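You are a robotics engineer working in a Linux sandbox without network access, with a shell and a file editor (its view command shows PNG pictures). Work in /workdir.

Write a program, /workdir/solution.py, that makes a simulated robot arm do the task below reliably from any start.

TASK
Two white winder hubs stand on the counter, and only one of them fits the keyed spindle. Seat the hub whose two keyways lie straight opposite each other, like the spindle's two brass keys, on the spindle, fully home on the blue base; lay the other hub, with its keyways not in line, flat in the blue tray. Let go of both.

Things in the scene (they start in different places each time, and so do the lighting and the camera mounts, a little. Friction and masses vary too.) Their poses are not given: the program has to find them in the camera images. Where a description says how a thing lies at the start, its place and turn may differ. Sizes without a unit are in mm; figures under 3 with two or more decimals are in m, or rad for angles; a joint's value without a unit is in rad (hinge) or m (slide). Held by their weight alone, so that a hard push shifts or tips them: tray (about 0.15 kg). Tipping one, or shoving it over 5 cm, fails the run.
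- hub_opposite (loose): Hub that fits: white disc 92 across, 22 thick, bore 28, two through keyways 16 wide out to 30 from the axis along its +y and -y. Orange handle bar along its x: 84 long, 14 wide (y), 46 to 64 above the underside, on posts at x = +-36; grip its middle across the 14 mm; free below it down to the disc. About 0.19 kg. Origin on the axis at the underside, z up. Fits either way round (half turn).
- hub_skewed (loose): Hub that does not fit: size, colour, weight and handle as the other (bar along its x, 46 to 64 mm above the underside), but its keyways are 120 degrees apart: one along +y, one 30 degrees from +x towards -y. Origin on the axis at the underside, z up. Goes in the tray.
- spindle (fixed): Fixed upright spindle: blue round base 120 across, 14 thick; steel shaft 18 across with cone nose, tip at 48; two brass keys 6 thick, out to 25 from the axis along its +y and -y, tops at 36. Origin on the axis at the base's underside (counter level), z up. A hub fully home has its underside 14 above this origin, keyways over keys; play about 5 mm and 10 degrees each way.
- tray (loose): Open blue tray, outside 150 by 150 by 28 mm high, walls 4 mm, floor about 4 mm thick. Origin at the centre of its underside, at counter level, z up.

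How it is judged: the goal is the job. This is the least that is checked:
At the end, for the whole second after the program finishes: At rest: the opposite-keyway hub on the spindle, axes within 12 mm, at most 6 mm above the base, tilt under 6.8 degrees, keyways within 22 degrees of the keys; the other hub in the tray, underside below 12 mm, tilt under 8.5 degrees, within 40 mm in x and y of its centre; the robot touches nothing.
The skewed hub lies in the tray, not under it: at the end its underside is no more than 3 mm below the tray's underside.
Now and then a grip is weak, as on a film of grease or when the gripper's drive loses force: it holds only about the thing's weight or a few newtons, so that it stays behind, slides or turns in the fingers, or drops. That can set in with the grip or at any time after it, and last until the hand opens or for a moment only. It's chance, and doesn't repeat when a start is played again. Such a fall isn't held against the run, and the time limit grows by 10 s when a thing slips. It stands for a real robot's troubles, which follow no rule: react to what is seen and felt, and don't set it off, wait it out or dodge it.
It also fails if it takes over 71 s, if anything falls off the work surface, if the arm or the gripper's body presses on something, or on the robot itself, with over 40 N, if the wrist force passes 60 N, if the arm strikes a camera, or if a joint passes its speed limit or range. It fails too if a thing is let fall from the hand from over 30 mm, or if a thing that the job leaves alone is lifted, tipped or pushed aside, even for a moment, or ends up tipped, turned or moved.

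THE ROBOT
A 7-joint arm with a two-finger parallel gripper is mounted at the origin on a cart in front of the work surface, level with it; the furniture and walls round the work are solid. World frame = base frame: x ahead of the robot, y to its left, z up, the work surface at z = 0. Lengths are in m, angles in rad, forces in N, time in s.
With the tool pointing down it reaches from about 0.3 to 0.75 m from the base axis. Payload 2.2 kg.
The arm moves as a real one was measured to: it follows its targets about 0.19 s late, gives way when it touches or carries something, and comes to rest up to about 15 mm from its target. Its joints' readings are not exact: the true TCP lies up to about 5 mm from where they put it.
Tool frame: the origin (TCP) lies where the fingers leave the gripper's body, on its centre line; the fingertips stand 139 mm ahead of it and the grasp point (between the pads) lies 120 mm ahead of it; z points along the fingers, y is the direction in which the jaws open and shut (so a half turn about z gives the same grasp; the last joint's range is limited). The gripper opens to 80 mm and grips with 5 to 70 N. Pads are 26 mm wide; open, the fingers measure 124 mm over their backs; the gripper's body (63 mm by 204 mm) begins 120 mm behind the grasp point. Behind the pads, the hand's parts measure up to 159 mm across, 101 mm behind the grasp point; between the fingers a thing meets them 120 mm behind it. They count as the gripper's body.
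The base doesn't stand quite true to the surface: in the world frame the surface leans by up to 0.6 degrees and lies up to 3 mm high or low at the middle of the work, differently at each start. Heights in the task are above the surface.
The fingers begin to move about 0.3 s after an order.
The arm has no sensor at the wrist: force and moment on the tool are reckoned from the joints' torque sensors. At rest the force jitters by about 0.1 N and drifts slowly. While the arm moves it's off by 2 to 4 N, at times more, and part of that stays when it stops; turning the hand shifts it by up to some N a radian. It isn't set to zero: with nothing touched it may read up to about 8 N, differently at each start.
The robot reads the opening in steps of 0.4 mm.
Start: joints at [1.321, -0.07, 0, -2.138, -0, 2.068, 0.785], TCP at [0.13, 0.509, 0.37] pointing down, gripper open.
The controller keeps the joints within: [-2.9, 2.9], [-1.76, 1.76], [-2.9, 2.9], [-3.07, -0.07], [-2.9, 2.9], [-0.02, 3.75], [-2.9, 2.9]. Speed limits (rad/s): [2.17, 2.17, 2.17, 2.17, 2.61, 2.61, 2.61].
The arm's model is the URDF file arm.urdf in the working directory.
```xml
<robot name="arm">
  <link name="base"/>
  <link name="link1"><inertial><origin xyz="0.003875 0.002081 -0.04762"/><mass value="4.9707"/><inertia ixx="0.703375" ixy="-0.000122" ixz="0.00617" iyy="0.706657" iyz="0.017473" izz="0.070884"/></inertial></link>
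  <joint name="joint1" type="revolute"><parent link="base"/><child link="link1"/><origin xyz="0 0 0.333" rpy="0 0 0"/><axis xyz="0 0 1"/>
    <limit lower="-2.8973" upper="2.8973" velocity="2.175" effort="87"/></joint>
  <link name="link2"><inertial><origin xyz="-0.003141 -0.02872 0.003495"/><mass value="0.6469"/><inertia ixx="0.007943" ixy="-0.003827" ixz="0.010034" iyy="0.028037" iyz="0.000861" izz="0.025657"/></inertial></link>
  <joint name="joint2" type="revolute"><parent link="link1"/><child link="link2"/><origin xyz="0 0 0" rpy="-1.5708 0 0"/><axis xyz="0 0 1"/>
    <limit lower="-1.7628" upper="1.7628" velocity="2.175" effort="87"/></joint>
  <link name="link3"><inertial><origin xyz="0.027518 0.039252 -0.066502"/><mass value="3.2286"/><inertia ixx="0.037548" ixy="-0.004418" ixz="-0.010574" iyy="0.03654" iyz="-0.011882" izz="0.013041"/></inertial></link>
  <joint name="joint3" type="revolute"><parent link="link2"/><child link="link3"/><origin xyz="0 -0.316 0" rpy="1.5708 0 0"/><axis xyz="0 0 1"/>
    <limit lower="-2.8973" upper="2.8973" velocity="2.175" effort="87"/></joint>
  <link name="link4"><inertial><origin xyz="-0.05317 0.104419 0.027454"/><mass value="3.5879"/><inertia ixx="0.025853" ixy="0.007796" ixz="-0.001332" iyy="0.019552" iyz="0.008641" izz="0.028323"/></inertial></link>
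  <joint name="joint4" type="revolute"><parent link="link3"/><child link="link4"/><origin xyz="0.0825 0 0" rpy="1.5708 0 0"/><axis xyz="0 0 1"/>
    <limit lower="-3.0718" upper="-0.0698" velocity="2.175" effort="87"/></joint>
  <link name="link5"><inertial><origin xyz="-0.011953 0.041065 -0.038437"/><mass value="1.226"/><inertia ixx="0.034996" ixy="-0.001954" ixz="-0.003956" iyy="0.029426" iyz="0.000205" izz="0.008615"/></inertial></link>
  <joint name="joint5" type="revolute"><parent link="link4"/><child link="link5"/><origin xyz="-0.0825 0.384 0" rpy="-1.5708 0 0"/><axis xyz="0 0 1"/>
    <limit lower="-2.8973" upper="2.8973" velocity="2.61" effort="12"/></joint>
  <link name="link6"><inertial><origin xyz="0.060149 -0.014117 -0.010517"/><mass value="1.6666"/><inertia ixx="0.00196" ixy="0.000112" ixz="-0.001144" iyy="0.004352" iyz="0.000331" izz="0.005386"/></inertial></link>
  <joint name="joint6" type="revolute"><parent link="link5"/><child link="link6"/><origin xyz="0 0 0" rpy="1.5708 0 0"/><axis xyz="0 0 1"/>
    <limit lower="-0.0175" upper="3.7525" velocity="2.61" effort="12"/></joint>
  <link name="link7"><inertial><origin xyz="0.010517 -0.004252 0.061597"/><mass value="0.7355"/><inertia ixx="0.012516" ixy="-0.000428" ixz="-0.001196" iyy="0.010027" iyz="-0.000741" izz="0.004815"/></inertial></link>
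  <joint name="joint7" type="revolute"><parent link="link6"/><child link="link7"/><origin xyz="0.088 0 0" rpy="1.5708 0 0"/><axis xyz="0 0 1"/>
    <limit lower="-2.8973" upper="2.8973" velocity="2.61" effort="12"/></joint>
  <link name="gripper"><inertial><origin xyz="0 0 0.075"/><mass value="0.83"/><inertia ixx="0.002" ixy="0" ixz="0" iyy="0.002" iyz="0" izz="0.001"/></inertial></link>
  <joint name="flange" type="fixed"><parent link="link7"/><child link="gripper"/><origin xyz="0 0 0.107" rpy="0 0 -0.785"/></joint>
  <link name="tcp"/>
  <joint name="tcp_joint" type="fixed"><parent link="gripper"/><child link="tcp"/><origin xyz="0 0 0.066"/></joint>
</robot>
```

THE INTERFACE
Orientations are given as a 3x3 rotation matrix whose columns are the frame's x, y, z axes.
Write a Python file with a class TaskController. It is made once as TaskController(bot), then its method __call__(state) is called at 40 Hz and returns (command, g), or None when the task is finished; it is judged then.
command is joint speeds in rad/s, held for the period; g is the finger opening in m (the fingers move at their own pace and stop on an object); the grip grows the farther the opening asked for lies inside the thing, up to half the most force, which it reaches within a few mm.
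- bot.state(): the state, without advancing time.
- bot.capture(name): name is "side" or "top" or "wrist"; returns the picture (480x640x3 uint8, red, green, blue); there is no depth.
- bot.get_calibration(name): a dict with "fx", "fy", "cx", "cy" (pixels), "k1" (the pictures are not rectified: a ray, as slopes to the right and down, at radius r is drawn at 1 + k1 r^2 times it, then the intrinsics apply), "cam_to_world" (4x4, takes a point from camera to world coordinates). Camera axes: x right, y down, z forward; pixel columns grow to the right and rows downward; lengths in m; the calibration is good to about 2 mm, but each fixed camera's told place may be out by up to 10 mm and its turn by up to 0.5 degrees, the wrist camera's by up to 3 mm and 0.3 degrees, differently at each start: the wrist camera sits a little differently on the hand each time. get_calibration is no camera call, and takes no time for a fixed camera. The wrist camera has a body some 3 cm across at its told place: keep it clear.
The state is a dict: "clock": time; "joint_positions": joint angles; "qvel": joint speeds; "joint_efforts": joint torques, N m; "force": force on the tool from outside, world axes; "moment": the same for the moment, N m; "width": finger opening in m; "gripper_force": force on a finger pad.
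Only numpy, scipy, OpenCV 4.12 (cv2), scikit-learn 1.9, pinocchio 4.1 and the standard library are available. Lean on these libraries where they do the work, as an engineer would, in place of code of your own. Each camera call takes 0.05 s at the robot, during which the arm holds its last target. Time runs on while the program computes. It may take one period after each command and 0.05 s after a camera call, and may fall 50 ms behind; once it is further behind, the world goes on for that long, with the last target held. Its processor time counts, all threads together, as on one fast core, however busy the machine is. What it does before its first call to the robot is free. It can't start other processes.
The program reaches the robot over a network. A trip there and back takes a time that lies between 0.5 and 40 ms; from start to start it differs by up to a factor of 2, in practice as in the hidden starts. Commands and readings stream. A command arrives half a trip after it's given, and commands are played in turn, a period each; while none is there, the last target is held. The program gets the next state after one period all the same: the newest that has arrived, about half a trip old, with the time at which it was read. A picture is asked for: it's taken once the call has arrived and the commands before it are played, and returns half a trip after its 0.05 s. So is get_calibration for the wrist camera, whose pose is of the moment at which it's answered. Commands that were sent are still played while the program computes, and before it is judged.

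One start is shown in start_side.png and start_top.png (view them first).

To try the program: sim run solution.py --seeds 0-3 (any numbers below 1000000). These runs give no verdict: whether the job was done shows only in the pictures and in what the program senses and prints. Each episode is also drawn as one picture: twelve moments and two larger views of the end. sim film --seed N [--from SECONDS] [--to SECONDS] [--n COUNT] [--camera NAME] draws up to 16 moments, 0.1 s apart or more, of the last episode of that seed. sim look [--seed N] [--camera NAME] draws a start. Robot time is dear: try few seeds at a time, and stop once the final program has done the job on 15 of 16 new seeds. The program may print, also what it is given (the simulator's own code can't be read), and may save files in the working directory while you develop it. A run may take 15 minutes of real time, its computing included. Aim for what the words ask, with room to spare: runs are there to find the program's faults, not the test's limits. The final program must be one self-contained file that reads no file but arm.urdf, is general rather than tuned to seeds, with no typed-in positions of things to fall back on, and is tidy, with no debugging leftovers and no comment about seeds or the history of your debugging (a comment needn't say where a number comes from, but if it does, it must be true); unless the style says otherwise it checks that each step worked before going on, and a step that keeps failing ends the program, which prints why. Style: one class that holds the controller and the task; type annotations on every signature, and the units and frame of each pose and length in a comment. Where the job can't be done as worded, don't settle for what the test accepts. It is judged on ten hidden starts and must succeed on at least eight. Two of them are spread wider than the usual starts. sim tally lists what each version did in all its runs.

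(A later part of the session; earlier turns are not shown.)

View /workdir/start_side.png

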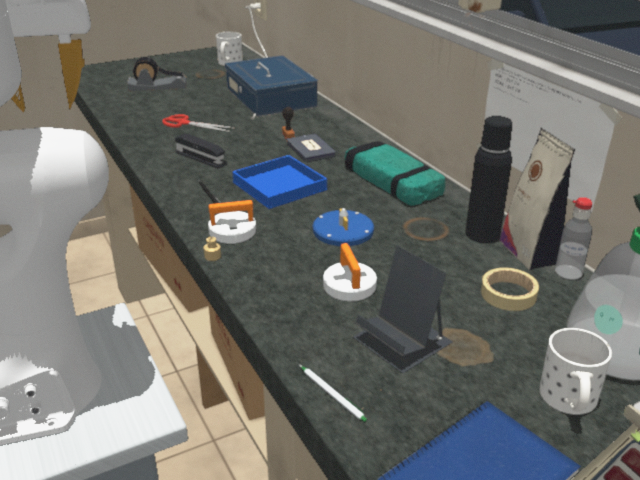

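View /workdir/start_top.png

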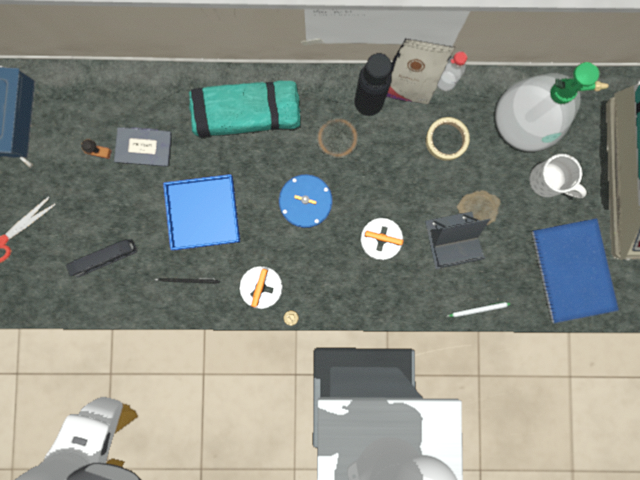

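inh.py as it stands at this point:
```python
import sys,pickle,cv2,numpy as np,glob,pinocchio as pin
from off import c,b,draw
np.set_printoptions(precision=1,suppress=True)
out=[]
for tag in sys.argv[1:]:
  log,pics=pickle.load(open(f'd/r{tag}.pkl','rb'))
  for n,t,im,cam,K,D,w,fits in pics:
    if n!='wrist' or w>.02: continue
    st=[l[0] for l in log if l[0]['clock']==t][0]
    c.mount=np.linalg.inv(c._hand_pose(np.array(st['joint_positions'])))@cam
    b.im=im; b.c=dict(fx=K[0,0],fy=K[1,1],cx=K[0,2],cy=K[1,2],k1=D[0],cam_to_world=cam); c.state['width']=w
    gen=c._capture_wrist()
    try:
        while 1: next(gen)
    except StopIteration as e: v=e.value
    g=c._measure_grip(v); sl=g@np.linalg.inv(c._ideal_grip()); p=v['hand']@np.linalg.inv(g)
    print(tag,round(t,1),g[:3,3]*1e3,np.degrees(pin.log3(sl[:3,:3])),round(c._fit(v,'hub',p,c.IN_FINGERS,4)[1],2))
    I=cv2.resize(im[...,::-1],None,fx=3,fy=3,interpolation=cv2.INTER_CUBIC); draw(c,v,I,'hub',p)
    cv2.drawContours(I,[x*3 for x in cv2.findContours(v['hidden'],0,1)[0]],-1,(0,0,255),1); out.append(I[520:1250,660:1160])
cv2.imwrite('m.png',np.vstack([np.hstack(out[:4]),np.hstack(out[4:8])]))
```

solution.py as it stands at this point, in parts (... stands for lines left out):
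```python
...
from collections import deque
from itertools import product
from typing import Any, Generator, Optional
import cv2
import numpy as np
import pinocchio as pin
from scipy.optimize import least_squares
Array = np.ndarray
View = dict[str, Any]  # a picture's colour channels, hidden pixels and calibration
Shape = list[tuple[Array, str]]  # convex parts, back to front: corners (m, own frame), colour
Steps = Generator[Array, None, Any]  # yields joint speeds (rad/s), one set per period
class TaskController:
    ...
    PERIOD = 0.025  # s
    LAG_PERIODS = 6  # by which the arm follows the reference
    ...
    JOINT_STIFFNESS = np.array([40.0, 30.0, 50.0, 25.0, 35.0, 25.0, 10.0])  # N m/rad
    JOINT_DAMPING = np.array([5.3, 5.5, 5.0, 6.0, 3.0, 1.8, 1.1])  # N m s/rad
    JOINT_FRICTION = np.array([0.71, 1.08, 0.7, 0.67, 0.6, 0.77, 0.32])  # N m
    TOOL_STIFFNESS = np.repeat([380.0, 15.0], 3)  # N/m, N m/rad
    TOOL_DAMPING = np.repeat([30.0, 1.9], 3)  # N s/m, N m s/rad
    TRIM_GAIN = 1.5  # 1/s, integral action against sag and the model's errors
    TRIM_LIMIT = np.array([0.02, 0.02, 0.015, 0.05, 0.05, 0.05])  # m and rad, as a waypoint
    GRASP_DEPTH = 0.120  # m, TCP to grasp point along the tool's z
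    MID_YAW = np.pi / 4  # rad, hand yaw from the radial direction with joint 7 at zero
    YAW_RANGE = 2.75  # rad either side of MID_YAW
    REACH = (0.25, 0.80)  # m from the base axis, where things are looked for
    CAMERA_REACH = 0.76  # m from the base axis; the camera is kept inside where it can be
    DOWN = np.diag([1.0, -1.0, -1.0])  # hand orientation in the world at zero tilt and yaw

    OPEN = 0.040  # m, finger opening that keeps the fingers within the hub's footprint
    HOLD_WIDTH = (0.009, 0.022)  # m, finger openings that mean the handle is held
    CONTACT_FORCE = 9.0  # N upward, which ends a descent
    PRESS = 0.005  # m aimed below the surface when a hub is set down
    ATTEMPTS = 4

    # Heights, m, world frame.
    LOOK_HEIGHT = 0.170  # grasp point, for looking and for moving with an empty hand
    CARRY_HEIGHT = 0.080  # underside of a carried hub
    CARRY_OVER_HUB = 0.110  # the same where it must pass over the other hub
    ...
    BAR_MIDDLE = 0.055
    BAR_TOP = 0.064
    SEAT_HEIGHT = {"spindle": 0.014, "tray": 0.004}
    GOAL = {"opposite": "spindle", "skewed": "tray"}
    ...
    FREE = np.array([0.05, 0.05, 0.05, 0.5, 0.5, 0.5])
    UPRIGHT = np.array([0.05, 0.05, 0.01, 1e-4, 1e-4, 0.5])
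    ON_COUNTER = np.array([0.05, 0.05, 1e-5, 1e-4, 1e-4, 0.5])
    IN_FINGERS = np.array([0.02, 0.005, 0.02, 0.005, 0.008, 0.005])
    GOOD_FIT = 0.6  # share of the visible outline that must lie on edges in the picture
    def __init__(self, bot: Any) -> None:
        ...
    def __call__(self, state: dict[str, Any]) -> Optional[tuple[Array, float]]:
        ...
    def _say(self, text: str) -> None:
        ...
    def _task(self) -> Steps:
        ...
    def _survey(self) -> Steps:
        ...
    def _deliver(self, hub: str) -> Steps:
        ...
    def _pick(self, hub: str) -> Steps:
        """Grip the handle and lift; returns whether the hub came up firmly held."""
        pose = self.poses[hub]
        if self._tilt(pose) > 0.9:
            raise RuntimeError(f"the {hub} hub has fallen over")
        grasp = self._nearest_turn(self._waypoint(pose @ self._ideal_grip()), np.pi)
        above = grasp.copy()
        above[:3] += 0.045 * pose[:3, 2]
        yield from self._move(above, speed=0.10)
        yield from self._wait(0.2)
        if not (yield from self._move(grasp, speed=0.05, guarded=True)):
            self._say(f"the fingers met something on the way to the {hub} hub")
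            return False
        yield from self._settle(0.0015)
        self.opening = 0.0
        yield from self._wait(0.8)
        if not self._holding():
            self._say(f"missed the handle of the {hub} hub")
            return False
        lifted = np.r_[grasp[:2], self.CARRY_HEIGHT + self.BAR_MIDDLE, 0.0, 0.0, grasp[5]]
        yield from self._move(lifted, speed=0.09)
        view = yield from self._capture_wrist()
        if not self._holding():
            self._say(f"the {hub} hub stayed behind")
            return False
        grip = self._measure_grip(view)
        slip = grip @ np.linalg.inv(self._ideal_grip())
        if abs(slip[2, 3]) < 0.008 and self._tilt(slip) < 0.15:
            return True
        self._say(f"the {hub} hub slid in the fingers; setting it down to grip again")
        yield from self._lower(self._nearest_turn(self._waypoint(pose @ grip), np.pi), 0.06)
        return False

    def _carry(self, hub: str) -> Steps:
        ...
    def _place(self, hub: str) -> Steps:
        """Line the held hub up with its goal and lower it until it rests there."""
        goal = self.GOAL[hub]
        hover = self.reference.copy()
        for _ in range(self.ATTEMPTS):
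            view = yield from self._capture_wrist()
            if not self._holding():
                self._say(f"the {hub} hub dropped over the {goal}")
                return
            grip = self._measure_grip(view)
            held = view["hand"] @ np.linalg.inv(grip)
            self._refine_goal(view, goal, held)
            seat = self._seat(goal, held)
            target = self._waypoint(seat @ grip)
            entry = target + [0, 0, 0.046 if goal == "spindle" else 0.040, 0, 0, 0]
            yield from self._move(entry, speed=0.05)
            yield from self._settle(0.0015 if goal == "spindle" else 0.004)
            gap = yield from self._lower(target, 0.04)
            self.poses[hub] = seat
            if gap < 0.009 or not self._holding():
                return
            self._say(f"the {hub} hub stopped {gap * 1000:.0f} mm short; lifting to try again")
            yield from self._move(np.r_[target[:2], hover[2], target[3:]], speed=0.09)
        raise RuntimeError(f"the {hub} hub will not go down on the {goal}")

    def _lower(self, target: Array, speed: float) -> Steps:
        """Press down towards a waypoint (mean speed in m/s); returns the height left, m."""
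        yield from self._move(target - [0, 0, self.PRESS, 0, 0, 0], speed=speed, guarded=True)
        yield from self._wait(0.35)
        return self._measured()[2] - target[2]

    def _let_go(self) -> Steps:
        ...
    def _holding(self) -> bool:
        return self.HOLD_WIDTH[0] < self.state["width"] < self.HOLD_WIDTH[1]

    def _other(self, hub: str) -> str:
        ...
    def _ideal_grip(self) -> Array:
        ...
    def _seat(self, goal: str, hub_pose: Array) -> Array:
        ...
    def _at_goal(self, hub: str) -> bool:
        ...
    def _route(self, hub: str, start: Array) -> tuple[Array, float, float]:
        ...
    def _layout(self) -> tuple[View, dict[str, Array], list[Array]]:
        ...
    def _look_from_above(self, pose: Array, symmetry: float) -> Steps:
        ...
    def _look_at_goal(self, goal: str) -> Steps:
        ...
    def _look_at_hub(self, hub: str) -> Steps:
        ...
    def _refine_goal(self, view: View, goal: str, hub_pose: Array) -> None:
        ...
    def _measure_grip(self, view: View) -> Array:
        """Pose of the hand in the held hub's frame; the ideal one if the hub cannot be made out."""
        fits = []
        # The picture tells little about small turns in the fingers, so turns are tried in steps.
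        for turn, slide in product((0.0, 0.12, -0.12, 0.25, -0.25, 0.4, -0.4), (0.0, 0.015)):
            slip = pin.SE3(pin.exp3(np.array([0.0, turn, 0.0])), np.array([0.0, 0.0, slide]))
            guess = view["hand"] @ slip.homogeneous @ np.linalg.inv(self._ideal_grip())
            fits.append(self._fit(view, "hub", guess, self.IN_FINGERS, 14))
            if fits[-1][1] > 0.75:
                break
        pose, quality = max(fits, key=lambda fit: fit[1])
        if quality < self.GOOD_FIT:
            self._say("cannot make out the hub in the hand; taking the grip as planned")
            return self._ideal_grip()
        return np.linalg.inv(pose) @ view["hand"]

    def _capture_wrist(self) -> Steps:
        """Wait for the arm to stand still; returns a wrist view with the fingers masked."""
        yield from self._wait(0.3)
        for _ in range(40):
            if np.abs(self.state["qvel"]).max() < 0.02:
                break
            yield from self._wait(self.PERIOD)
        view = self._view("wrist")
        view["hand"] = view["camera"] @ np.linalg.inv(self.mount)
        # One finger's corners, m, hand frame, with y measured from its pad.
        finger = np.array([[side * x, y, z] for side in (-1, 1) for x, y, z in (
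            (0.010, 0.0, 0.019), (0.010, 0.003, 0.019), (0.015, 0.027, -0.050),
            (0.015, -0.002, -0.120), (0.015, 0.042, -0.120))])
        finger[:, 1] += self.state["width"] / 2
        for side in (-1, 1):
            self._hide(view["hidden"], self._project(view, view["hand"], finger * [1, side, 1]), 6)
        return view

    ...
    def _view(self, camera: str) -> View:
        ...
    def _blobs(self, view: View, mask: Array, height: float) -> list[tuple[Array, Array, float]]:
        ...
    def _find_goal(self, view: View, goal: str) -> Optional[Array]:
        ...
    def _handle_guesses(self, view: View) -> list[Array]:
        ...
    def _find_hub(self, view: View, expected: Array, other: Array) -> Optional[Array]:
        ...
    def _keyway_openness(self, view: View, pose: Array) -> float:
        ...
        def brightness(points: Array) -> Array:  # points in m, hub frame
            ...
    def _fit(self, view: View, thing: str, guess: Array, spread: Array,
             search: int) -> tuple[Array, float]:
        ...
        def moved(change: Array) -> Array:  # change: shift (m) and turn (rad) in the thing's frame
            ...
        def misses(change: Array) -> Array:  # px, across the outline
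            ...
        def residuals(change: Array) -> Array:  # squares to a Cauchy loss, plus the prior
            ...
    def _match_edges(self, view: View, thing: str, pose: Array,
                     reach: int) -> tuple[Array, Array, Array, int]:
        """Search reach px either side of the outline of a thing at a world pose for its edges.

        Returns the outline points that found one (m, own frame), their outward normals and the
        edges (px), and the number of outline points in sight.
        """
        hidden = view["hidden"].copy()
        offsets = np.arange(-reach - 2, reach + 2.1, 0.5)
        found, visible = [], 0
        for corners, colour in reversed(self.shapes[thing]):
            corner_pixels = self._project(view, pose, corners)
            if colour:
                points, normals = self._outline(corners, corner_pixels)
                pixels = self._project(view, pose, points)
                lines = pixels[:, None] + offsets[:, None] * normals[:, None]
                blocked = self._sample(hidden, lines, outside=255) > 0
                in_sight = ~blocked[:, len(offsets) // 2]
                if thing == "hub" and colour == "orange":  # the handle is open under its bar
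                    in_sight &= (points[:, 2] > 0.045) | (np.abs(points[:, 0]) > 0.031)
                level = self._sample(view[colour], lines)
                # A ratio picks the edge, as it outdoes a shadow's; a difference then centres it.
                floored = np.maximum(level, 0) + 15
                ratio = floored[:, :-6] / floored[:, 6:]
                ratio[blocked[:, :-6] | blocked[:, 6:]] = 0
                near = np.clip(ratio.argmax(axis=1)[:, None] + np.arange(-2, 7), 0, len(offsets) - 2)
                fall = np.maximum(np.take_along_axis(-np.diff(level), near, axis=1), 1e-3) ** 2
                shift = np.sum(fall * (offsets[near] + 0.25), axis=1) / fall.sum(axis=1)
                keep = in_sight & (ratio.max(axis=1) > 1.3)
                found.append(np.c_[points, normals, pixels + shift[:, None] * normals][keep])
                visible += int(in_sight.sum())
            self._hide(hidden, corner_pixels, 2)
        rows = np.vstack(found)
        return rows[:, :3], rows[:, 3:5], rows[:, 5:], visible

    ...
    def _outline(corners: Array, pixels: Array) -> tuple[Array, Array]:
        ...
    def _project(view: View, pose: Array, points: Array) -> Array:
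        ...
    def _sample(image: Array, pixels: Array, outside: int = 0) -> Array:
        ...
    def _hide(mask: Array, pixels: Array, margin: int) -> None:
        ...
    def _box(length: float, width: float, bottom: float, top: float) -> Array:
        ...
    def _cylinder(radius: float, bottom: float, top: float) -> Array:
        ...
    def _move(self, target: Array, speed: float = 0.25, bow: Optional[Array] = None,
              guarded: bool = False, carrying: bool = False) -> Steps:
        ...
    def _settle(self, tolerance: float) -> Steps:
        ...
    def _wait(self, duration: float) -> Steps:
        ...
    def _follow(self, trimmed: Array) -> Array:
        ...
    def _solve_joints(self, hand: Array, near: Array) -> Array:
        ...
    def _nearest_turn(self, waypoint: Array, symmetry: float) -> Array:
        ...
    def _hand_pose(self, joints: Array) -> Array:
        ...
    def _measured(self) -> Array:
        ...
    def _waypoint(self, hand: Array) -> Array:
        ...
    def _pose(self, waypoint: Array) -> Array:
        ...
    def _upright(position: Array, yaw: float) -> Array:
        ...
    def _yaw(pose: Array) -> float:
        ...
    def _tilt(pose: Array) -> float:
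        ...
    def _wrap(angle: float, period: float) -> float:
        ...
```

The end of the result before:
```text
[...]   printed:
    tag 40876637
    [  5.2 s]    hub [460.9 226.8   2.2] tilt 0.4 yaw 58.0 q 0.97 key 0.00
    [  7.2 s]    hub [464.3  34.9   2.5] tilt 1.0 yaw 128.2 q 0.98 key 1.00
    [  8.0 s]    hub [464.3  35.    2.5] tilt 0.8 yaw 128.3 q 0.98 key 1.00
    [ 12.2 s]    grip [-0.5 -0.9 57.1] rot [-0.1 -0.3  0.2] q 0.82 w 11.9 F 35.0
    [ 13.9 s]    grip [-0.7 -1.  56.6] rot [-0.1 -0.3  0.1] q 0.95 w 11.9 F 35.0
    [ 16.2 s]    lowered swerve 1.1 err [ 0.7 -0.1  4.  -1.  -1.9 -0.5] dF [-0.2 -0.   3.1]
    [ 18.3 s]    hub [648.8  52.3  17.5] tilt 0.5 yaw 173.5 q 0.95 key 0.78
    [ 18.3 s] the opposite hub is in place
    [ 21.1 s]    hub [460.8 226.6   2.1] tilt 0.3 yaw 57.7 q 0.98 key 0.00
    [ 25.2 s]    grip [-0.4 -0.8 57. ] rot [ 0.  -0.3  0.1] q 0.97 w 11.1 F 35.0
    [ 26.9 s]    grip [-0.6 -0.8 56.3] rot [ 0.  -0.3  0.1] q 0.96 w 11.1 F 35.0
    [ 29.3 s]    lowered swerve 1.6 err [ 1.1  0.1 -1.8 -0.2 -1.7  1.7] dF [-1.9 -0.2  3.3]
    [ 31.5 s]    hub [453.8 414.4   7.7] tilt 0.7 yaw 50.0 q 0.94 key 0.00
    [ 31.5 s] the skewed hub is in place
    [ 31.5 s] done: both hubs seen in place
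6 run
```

```bash
cd /workdir; python3 - <<'E'
s=open('solution.py').read()
s=s.replace('''                found.append(np.c_[points, normals, pixels + shift[:, None] * normals][keep])
''','''                if colour == "white":  # a shaded side wall may leave the upper rim as the edge
                    upper = np.c_[points[:, :2], np.full(len(points), corners[:, 2].max())]
                    wall = np.sum((pixels - self._project(view, pose, upper)) * normals, axis=1)
                    points = np.where((shift < -wall / 2)[:, None], upper, points)
                found.append(np.c_[points, normals, pixels + shift[:, None] * normals][keep])
''').replace("(0.0, 0.12, -0.12, 0.25, -0.25, 0.4, -0.4)","(0.0, 0.2, -0.2, 0.4, -0.4)").replace("if fits[-1][1] > 0.75:","if fits[-1][1] > 0.7:")
open('solution.py','w').write(s)
E
python3 inh.py 42631577 42889536 40648405 40282953 42086849 41615729 40597297 40876637 39566185 42302520; OMP_NUM_THREADS=1 python3 off.py | cut -c1-110 | tail -14
```

```text
42631577 14.7 [-1.2  0.9 58.2] [-0.1 -0.3  0. ] 0.93
42631577 16.9 [-1.4  1.  58.2] [-0.  -0.1  0.1] 0.9
42631577 27.8 [ 0.9  1.  56.7] [-0.  -0.1  0. ] 0.88
42631577 31.0 [ 0.6  1.  55.9] [-0.1 -0.1  0. ] 0.84
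42889536 13.1 [ 0.5  1.  57.8] [-0.  -0.3  0.1] 0.91
42889536 14.8 [-0.1  1.3 55.7] [ 0.   0.  -0.1] 0.86
42889536 25.3 [ 0.7  1.4 55.9] [ 0.1 -0.1 -0. ] 0.88
42889536 27.4 [ 0.6  1.5 54.6] [ 0.  -0.4 -0. ] 0.91
40648405 13.3 [-7.1  1.  58.1] [  0.1 -11.7   0. ] 0.72
40648405 15.3 [-7.4  1.  58.6] [ -0.  -12.    0.1] 0.77
40648405 26.2 [ 2.3  1.4 58.3] [-0.1 -0.2  0.1] 0.95
40648405 28.0 [ 2.4  1.3 57.7] [-0.  -0.2  0.1] 0.95
40282953 12.6 [ 2.6  1.7 58.4] [ 0.  -0.3  0.1] 0.86
40282953 14.3 [ 2.6  1.5 57.6] [ 0.  -0.3  0.2] 0.92
40282953 25.2 [ 1.3  1.6 57.6] [-0.1 -0.3  0.1] 0.84
40282953 27.1 [ 1.3  1.8 56.7] [-0.2 -0.3  0.1] 0.9
42086849 13.2 [ 1.   1.9 57.9] [-0.2 -0.3  0.2] 0.89
42086849 15.0 [ 0.8  1.7 57.3] [-0.2 -0.3  0.1] 0.92
42086849 26.0 [-1.3  1.6 56.9] [-0.2 -0.2  0.1] 0.89
42086849 27.9 [-1.6  1.5 57.3] [-0.1 -0.2  0. ] 0.9
41615729 12.3 [ 0.   1.3 56.2] [ 0.2 -0.3 -0.1] 0.92
41615729 13.9 [ 0.4  1.1 55.4] [ 0.  -0.2 -0.1] 0.91
41615729 24.3 [ 0.9  1.5 56.6] [ 0.  -0.3  0. ] 0.95
41615729 26.7 [ 0.9  1.5 56.3] [ 0.  -0.3 -0. ] 0.92
40597297 13.0 [ 1.  -1.1 56.9] [-0.1 -0.   0.1] 0.91
40597297 14.5 [ 1.1 -1.1 55.7] [-0.1 -0.3  0.1] 0.88
40597297 25.2 [-1.4 -1.4 57.1] [-0.2 -0.3  0.2] 0.91
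40597297 27.3 [-1.5 -1.5 56.7] [-0.2 -0.4  0.2] 0.91
40876637 12.2 [-0.7 -0.9 57.1] [-0.1 -0.2  0.1] 0.97
40876637 13.9 [-0.9 -0.6 56.6] [-0.  -0.3  0.1] 0.94
40876637 25.2 [-0.4 -0.8 56.9] [ 0.  -0.4  0.1] 0.97
40876637 26.9 [-0.5 -0.4 56.2] [-0.  -0.3  0.1] 0.96
39566185 12.1 [ 0.6  1.6 56.5] [ 0.  -0.2  0.1] 0.9
39566185 13.8 [ 0.1  1.7 54.6] [-0.1 -0.1  0.1] 0.92
39566185 24.1 [-0.2  1.5 57.1] [-0.1 -0.2  0.1] 0.9
39566185 26.5 [-0.4  1.5 56.5] [-0.1 -0.2  0.2] 0.94
42302520 12.5 [ 1.8  1.5 57.6] [ 0.1 -0.2 -0. ] 0.9
42302520 14.8 [ 1.9  1.5 57.8] [ 0.1 -0.2 -0. ] 0.9
42302520 25.1 [ 1.1  1.5 56.8] [-0.  -0.3  0. ] 0.92
42302520 28.0 [ 1.   1.5 56.4] [-0.  -0.2  0. ] 0.92
d/top_38.png 0.14 [0.0, 1.0] [1.0, 0.98] [0.98, 1.0] [0.61   0.0523] 7 3
d/top_39.png 0.18 [0.0, 1.0] [0.98, 0.93] [0.99, 1.0] [0.6237 0.1509] -10 3
d/top_40.png 0.15 [1.0, 0.0] [1.0, 0.94] [0.98, 1.0] [0.6733 0.1219] -27 3
d/top_41.png 0.16 [0.0, 0.98] [1.0, 0.9] [1.0, 1.0] [0.62   0.0944] 19 3
d/top_42.png 0.15 [0.0, 1.0] [1.0, 1.0] [0.98, 1.0] [0.64   0.1771] 10 2
d/top_43.png 0.18 [1.0, 0.0] [1.0, 0.98] [0.98, 1.0] [0.6244 0.0772] 21 3
2 tray [0.5494 0.4171 0.009 ] [-0. -0.] 1.6438485434202266 1.0 0.01587864100000047
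3 spindle [0.6116 0.0291 0.0038] [-0. -0.] 2.665550103255098 0.9647887323943662 0.019772295000000994
4 spindle [0.6118 0.0294 0.0034] [ 0. -0.] 2.6698303073225587 0.8321167883211679 0.022724653000000927
5 hub [0.4045 0.1343 0.003 ] [ 0.0039 -0.0118] 2.434592776366726 (0.9942528735632183, 0.8564652800559998) 0.03
6 hub [0.5491 0.2169 0.0038] [0.0118 0.0048] 0.8096432385151189 (0.959731543624161, 0.0) 0.03226501199999987
7 hub [0.5494 0.2172 0.0041] [0.0103 0.005 ] 0.808484497085254 (0.9241379310344827, 0.0) 0.03541699999999892
8 hub [0.5495 0.217  0.005 ] [0.0153 0.012 ] 0.8116092942293788 (0.9495798319327731, 0.0) 0.035659738999999746
9 hub [0.5494 0.2171 0.0054] [0.0128 0.0069] 0.7952508567645632 (0.9487179487179487, 0.0) 0.1569269079999991
```

```bash
cd /workdir; python3 - <<'E'
s=open('solution.py').read()
s=s.replace('''                if colour == "white":  # a shaded side wall may leave the upper rim as the edge
''','''                if colour == "white" and reach <= 4:
                    # Once the fit is close, an edge well inside the silhouette is the disc's
                    # upper rim, standing out against a shaded side wall.
''')
a=s.index("        fits = []\n        # The picture tells"); b=s.index("    def _capture_wrist")
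s=s[:a]+'''        # The picture tells little about a small turn in the fingers, so turns are tried in steps
        # and one counts only if it fits clearly better.
        fits = []
        for turn, slide in product((0.0, 0.2, -0.2, 0.4, -0.4), (0.0, 0.015)):
            slip = pin.SE3(pin.exp3(np.array([0.0, turn, 0.0])), np.array([0.0, 0.0, slide]))
            guess = view["hand"] @ slip.homogeneous @ np.linalg.inv(self._ideal_grip())
            pose, quality = self._fit(view, "hub", guess, self.IN_FINGERS, 14)
            fits.append((pose, quality - 0.15 * (turn != 0)))
            if fits[-1][1] > 0.8:
                break
        pose, quality = max(fits, key=lambda fit: fit[1])
        if quality < self.GOOD_FIT:
            self._say("cannot make out the hub in the hand; taking the grip as planned")
            return self._ideal_grip()
        return np.linalg.inv(pose) @ view["hand"]

'''+s[b:]
open('solution.py','w').write(s)
E
python3 inh.py 42631577 42889536 40648405 40282953 42086849 41615729 40597297 40876637 39566185 42302520
```

```text
42631577 14.7 [-0.9  0.8 58.2] [-0.1 -0.4  0.1] 0.91
42631577 16.9 [-1.4  1.  58.2] [-0.  -0.1  0.1] 0.91
42631577 27.8 [ 0.9  1.  56.5] [-0.  -0.1  0. ] 0.88
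42631577 31.0 [ 0.7  1.  55.9] [-0.1 -0.3  0. ] 0.84
42889536 13.1 [ 0.5  1.1 57.8] [-0.  -0.3  0.1] 0.91
42889536 14.8 [-0.1  1.2 55.6] [ 0.  -0.2 -0. ] 0.86
42889536 25.3 [ 0.7  1.4 55.8] [ 0.1 -0.  -0. ] 0.88
42889536 27.4 [ 0.8  1.5 54.4] [ 0.  -0.3  0. ] 0.88
40648405 13.3 [ 2.4  1.1 57.7] [-0.  -0.2  0.1] 0.95
40648405 15.3 [ 2.4  1.1 58. ] [-0.1 -0.2  0.1] 0.95
40648405 26.2 [ 2.6  1.4 58.5] [-0.1 -0.2  0.1] 0.95
40648405 28.0 [ 2.5  1.3 57.8] [-0.  -0.1  0.1] 0.96
40282953 12.6 [ 2.6  1.7 58.4] [ 0.  -0.3  0.1] 0.87
40282953 14.3 [ 2.8  1.5 57.7] [ 0.  -0.3  0.2] 0.93
40282953 25.2 [ 1.3  1.6 57.7] [-0.1 -0.3  0.1] 0.83
40282953 27.1 [ 1.6  1.8 56.9] [-0.3 -0.3  0.2] 0.91
42086849 13.2 [ 1.   1.9 57.9] [-0.2 -0.3  0.2] 0.89
42086849 15.0 [ 0.7  1.7 57.3] [-0.2 -0.3  0.1] 0.92
42086849 26.0 [-1.3  1.6 56.9] [-0.2 -0.2  0.1] 0.89
42086849 27.9 [-1.6  1.5 57.3] [-0.1 -0.2  0. ] 0.9
41615729 12.3 [ 0.1  1.3 56.2] [ 0.2 -0.3 -0.1] 0.92
41615729 13.9 [ 0.4  1.1 55.4] [ 0.  -0.2 -0.1] 0.91
41615729 24.3 [ 1.   1.6 56.6] [-0.  -0.3 -0. ] 0.94
41615729 26.7 [ 0.9  1.5 56.4] [ 0.  -0.3  0. ] 0.92
40597297 13.0 [ 1.  -1.1 56.9] [-0.1 -0.1  0.1] 0.89
40597297 14.5 [ 1.4 -1.2 56. ] [-0.1 -0.4  0.1] 0.86
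40597297 25.2 [-1.4 -1.4 57.1] [-0.2 -0.3  0.2] 0.91
40597297 27.3 [-1.5 -1.5 56.8] [-0.3 -0.4  0.2] 0.92
40876637 12.2 [-0.7 -0.9 57.1] [-0.1 -0.2  0.1] 0.97
40876637 13.9 [-0.9 -0.6 56.6] [-0.  -0.3  0.1] 0.94
40876637 25.2 [-0.4 -0.8 56.9] [ 0.  -0.4  0.1] 0.97
40876637 26.9 [-0.5 -0.4 56.2] [-0.  -0.3  0.1] 0.96
39566185 12.1 [ 0.6  1.6 56.5] [ 0.  -0.2  0.1] 0.91
39566185 13.8 [ 0.1  1.7 54.5] [-0.1 -0.1  0.1] 0.92
39566185 24.1 [-0.2  1.5 57.1] [-0.1 -0.2  0.1] 0.9
39566185 26.5 [-0.4  1.5 56.5] [-0.1 -0.2  0.2] 0.94
42302520 12.5 [ 1.9  1.5 57.7] [ 0.1 -0.2 -0.1] 0.91
42302520 14.8 [ 1.9  1.5 57.7] [ 0.1 -0.2 -0. ] 0.9
42302520 25.1 [ 1.2  1.5 56.9] [-0.1 -0.2  0. ] 0.91
42302520 28.0 [ 1.   1.5 56.4] [-0.  -0.2  0. ] 0.92
```

```bash
cd /workdir; python3 - <<'E'
s=open('solution.py').read()
s=s.replace('''    HOLD_WIDTH = (0.009, 0.022)  # m, finger openings that mean the handle is held
''','''    EMPTY_WIDTH = 0.006  # m, finger opening below which nothing is held
    HANDLE_WIDTH = 0.020  # m, finger opening above which something else than the handle is held
''').replace('''return self.HOLD_WIDTH[0] < self.state["width"] < self.HOLD_WIDTH[1]''','''return self.state["width"] > self.EMPTY_WIDTH''')
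s=s.replace('''        if not self._holding():
            self._say(f"missed''','''        if not self._holding() or self.state["width"] > self.HANDLE_WIDTH:
            self._say(f"missed''').replace("REACH = (0.25, 0.80)","REACH = (0.25, 0.85)")
s=s.replace('''speed=speed, guarded=True)
        yield from self._wait(0.35)''','''speed=speed, guarded=True,
                              carrying=True)
        yield from self._wait(0.35)''')
s=s.replace('''            if gap < 0.009 or not self._holding():
                return
''','''            if not self._holding():
                self._say(f"the {hub} hub slipped out on the way down")
                return
            if gap < 0.009:
                return
''')
open('solution.py','w').write(s)
E
cat > drop.py <<'E'

Logged=TaskController
class TaskController(Logged):
    done=None
    def _carry(s,hub):
        s.done=s.done or set(); s.mid=None
        if hub not in s.done and MODE[hub]=='mid': s.done.add(hub); s.mid=s.state['clock']+.45
        ok=yield from super()._carry(hub)
        if ok and hub not in s.done:
            s.done.add(hub); yield from s._move(s.reference+MODE[hub]); yield from s._wait(.3)
            s.opening=.03; yield from s._wait(.4); s.opening=0; yield from s._wait(.8); s._say('FORCED DROP')
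        return ok
    mid=None
    def __call__(s,st):
        r=super().__call__(st)
        if r and s.mid and 0<st['clock']-s.mid<.2: return r[0],.03
        return r
E
(cat solution.py hooks.py drop.py; echo "MODE=dict(skewed=np.array([0.0,-.05,0,0,0,0]),opposite=np.array([.022,.008,0,0,0,.3]))") > devA.py
(cat solution.py hooks.py drop.py; echo "MODE=dict(skewed='mid',opposite='mid')") > devB.py
sed -i "s/MODE\[hub\]=='mid'/isinstance(MODE[hub],str)/" devA.py devB.py drop.py
sim run devA.py --seeds 5-6 | grep -v "fit "; sim run devB.py --seeds 7 | grep -v "fit "
```

```text
seed 5: ran (22.91 s, 1.01 s of it while the program computed)
  peaks (forces smoothed over 0.04 s; joint_speed as a share of its limit): {'wrist_N': 4.3, 'joint_speed': 0.66}
  printed:
    tag 39440411
    [  5.2 s]    hub [448.2 105.3  -3.4] tilt 0.5 yaw 159.9 q 0.98 key 1.00
    [  6.4 s]    hub [546.1 183.9  -2.1] tilt 0.1 yaw 179.8 q 0.99 key 0.00
    [  7.1 s]    hub [546.5 184.1  -2. ] tilt 0.2 yaw 179.7 q 0.98 key 0.00
    [ 11.4 s]    grip [ 0.3  1.8 55.4] rot [-0.2 -0.4  0.2] q 0.86 w 11.9 F 35.0
    [ 15.0 s] FORCED DROP
    [ 15.3 s] the skewed hub dropped over the tray
    [ 17.4 s] lost sight of the skewed hub; asking the top camera
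    [ 19.2 s]    hub [455.5 439.  -18.6] tilt 19.2 yaw 12.3 q 0.70 key 0.00
    [ 21.3 s]    hub [452.6 403.4 -16.1] tilt 64.5 yaw 169.7 q 0.46 key 0.00
    [ 21.3 s] giving up: the skewed hub has fallen over
seed 6: ran (38.86 s, 1.32 s of it while the program computed)
  peaks (forces smoothed over 0.04 s; joint_speed as a share of its limit): {'wrist_N': 3.37, 'joint_speed': 0.71}
  printed:
    tag 40992895
    [  6.1 s]    hub [445.9 232.6   5.9] tilt 0.4 yaw 132.4 q 0.98 key 0.00
    [  8.8 s]    hub [543.3 102.3   5. ] tilt 0.2 yaw 60.7 q 0.98 key 0.96
    [  9.6 s]    hub [543.3 102.3   5. ] tilt 0.2 yaw 60.8 q 0.98 key 0.96
    [ 13.7 s]    grip [-0.5  1.7 57. ] rot [-0.1 -0.1  0. ] q 0.87 w 11.5 F 30.7
    [ 16.8 s] FORCED DROP
    [ 17.1 s] the opposite hub dropped over the spindle
    [ 19.1 s]    hub [651.9 -25.1  19.3] tilt 0.2 yaw 170.0 q 0.94 key 0.90
    [ 19.1 s] the opposite hub is in place
    [ 20.9 s]    hub [446.  232.4   6.1] tilt 0.5 yaw 132.3 q 0.98 key 0.00
    [ 25.0 s]    grip [ 1.4  2.2 57.3] rot [ 0.1 -0.2 -0. ] q 0.90 w 11.1 F 35.0
    [ 28.5 s] FORCED DROP
    [ 28.8 s] the skewed hub dropped over the tray
    [ 30.9 s] lost sight of the skewed hub; asking the top camera
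    [ 33.1 s]    hub [573.5 449.5 -20.9] tilt 52.4 yaw 29.9 q 0.46 key 0.00
    [ 36.9 s]    hub [565.5 438.2  55.9] tilt 118.0 yaw 26.8 q 0.38 key 0.00
    [ 36.9 s] giving up: the skewed hub has fallen over
seed 5 drawn, picture: /workdir/pics/film_16_5.png
seed 6 drawn, picture: /workdir/pics/film_16_6.png
2 run
seed 7: ran (55.83 s, 0.23 s of it while the program computed)
  peaks (forces smoothed over 0.04 s; joint_speed as a share of its limit): {'wrist_N': 8.8, 'joint_speed': 0.64}
  printed:
    tag 40951273
    [  5.0 s]    hub [424.8 -14.5  -0.4] tilt 0.3 yaw 149.2 q 0.99 key 0.00
    [  6.7 s]    hub [540.8 289.3   4.1] tilt 0.4 yaw 149.5 q 0.98 key 1.00
    [  7.5 s]    hub [541.2 289.2   4.3] tilt 0.6 yaw 149.5 q 0.99 key 1.00
    [ 11.6 s]    grip [ 1.4  0.4 55.7] rot [ 0.  -0.2  0. ] q 0.95 w 11.9 F 35.0
    [ 12.9 s] the opposite hub dropped on the way
    [ 14.8 s] lost sight of the opposite hub; asking the top camera
    [ 17.4 s]    hub [501.7 203.1  14. ] tilt 1.7 yaw 159.9 q 1.00 key 0.95
    [ 19.6 s]    hub [499.3 200.8   2.4] tilt 0.4 yaw 159.6 q 0.98 key 0.99
    [ 23.8 s]    grip [ 1.5  0.4 56.5] rot [-0.  -0.2  0. ] q 0.98 w 11.9 F 35.0
    [ 25.4 s]    grip [ 1.5  0.3 56.8] rot [ 0.  -0.2  0.1] q 0.95 w 11.9 F 35.0
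    [ 27.2 s]    settle 1.4s [-0.   1.3  0.2  3.  -0.5 -0.8]
    [ 28.6 s]    lowered swerve 1.3 err [ 0.9  0.5 -0.5  1.3 -1.4 -0.2] dF [-0.6  0.5  3.2]
    [ 30.7 s]    hub [570.2  45.1  15.7] tilt 0.5 yaw 164.8 q 0.96 key 0.86
    [ 30.7 s] the opposite hub is in place
    [ 32.0 s]    hub [424.6 -14.6  -0.6] tilt 0.5 yaw 149.2 q 0.98 key 0.00
    [ 36.2 s]    grip [ 1.8  0.4 56.7] rot [-0.1 -0.2  0.1] q 0.98 w 11.9 F 35.0
    [ 37.5 s] the skewed hub dropped on the way
    [ 39.3 s]    hub [405.7  29.3  -0.5] tilt 1.0 yaw 148.9 q 0.97 key 0.00
    [ 40.5 s]    hub [405.   30.3  -0.6] tilt 0.4 yaw 148.2 q 0.99 key 0.00
    [ 44.7 s]    grip [ 1.5  0.4 56.4] rot [-0.  -0.2  0.1] q 0.95 w 11.9 F 35.0
    [ 47.7 s]    grip [ 1.3  0.4 55.8] rot [-0.  -0.2  0.1] q 0.96 w 11.9 F 35.0
    [ 50.1 s]    lowered swerve 1.1 err [ 0.4  0.9 -1.9  1.7 -0.2  0.1] dF [ 2.4 -1.   0.1]
    [ 52.3 s]    hub [413.1 435.    8.8] tilt 0.8 yaw 163.3 q 0.97 key 0.00
    [ 52.3 s] the skewed hub is in place
    [ 54.4 s]    hub [570.2  45.1  15.8] tilt 0.4 yaw 164.9 q 0.98 key 0.86
    [ 54.4 s] the opposite hub is in place
    [ 54.4 s] done: both hubs seen in place
seed 7 drawn, picture: /workdir/pics/film_17_7.png
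1 run
```

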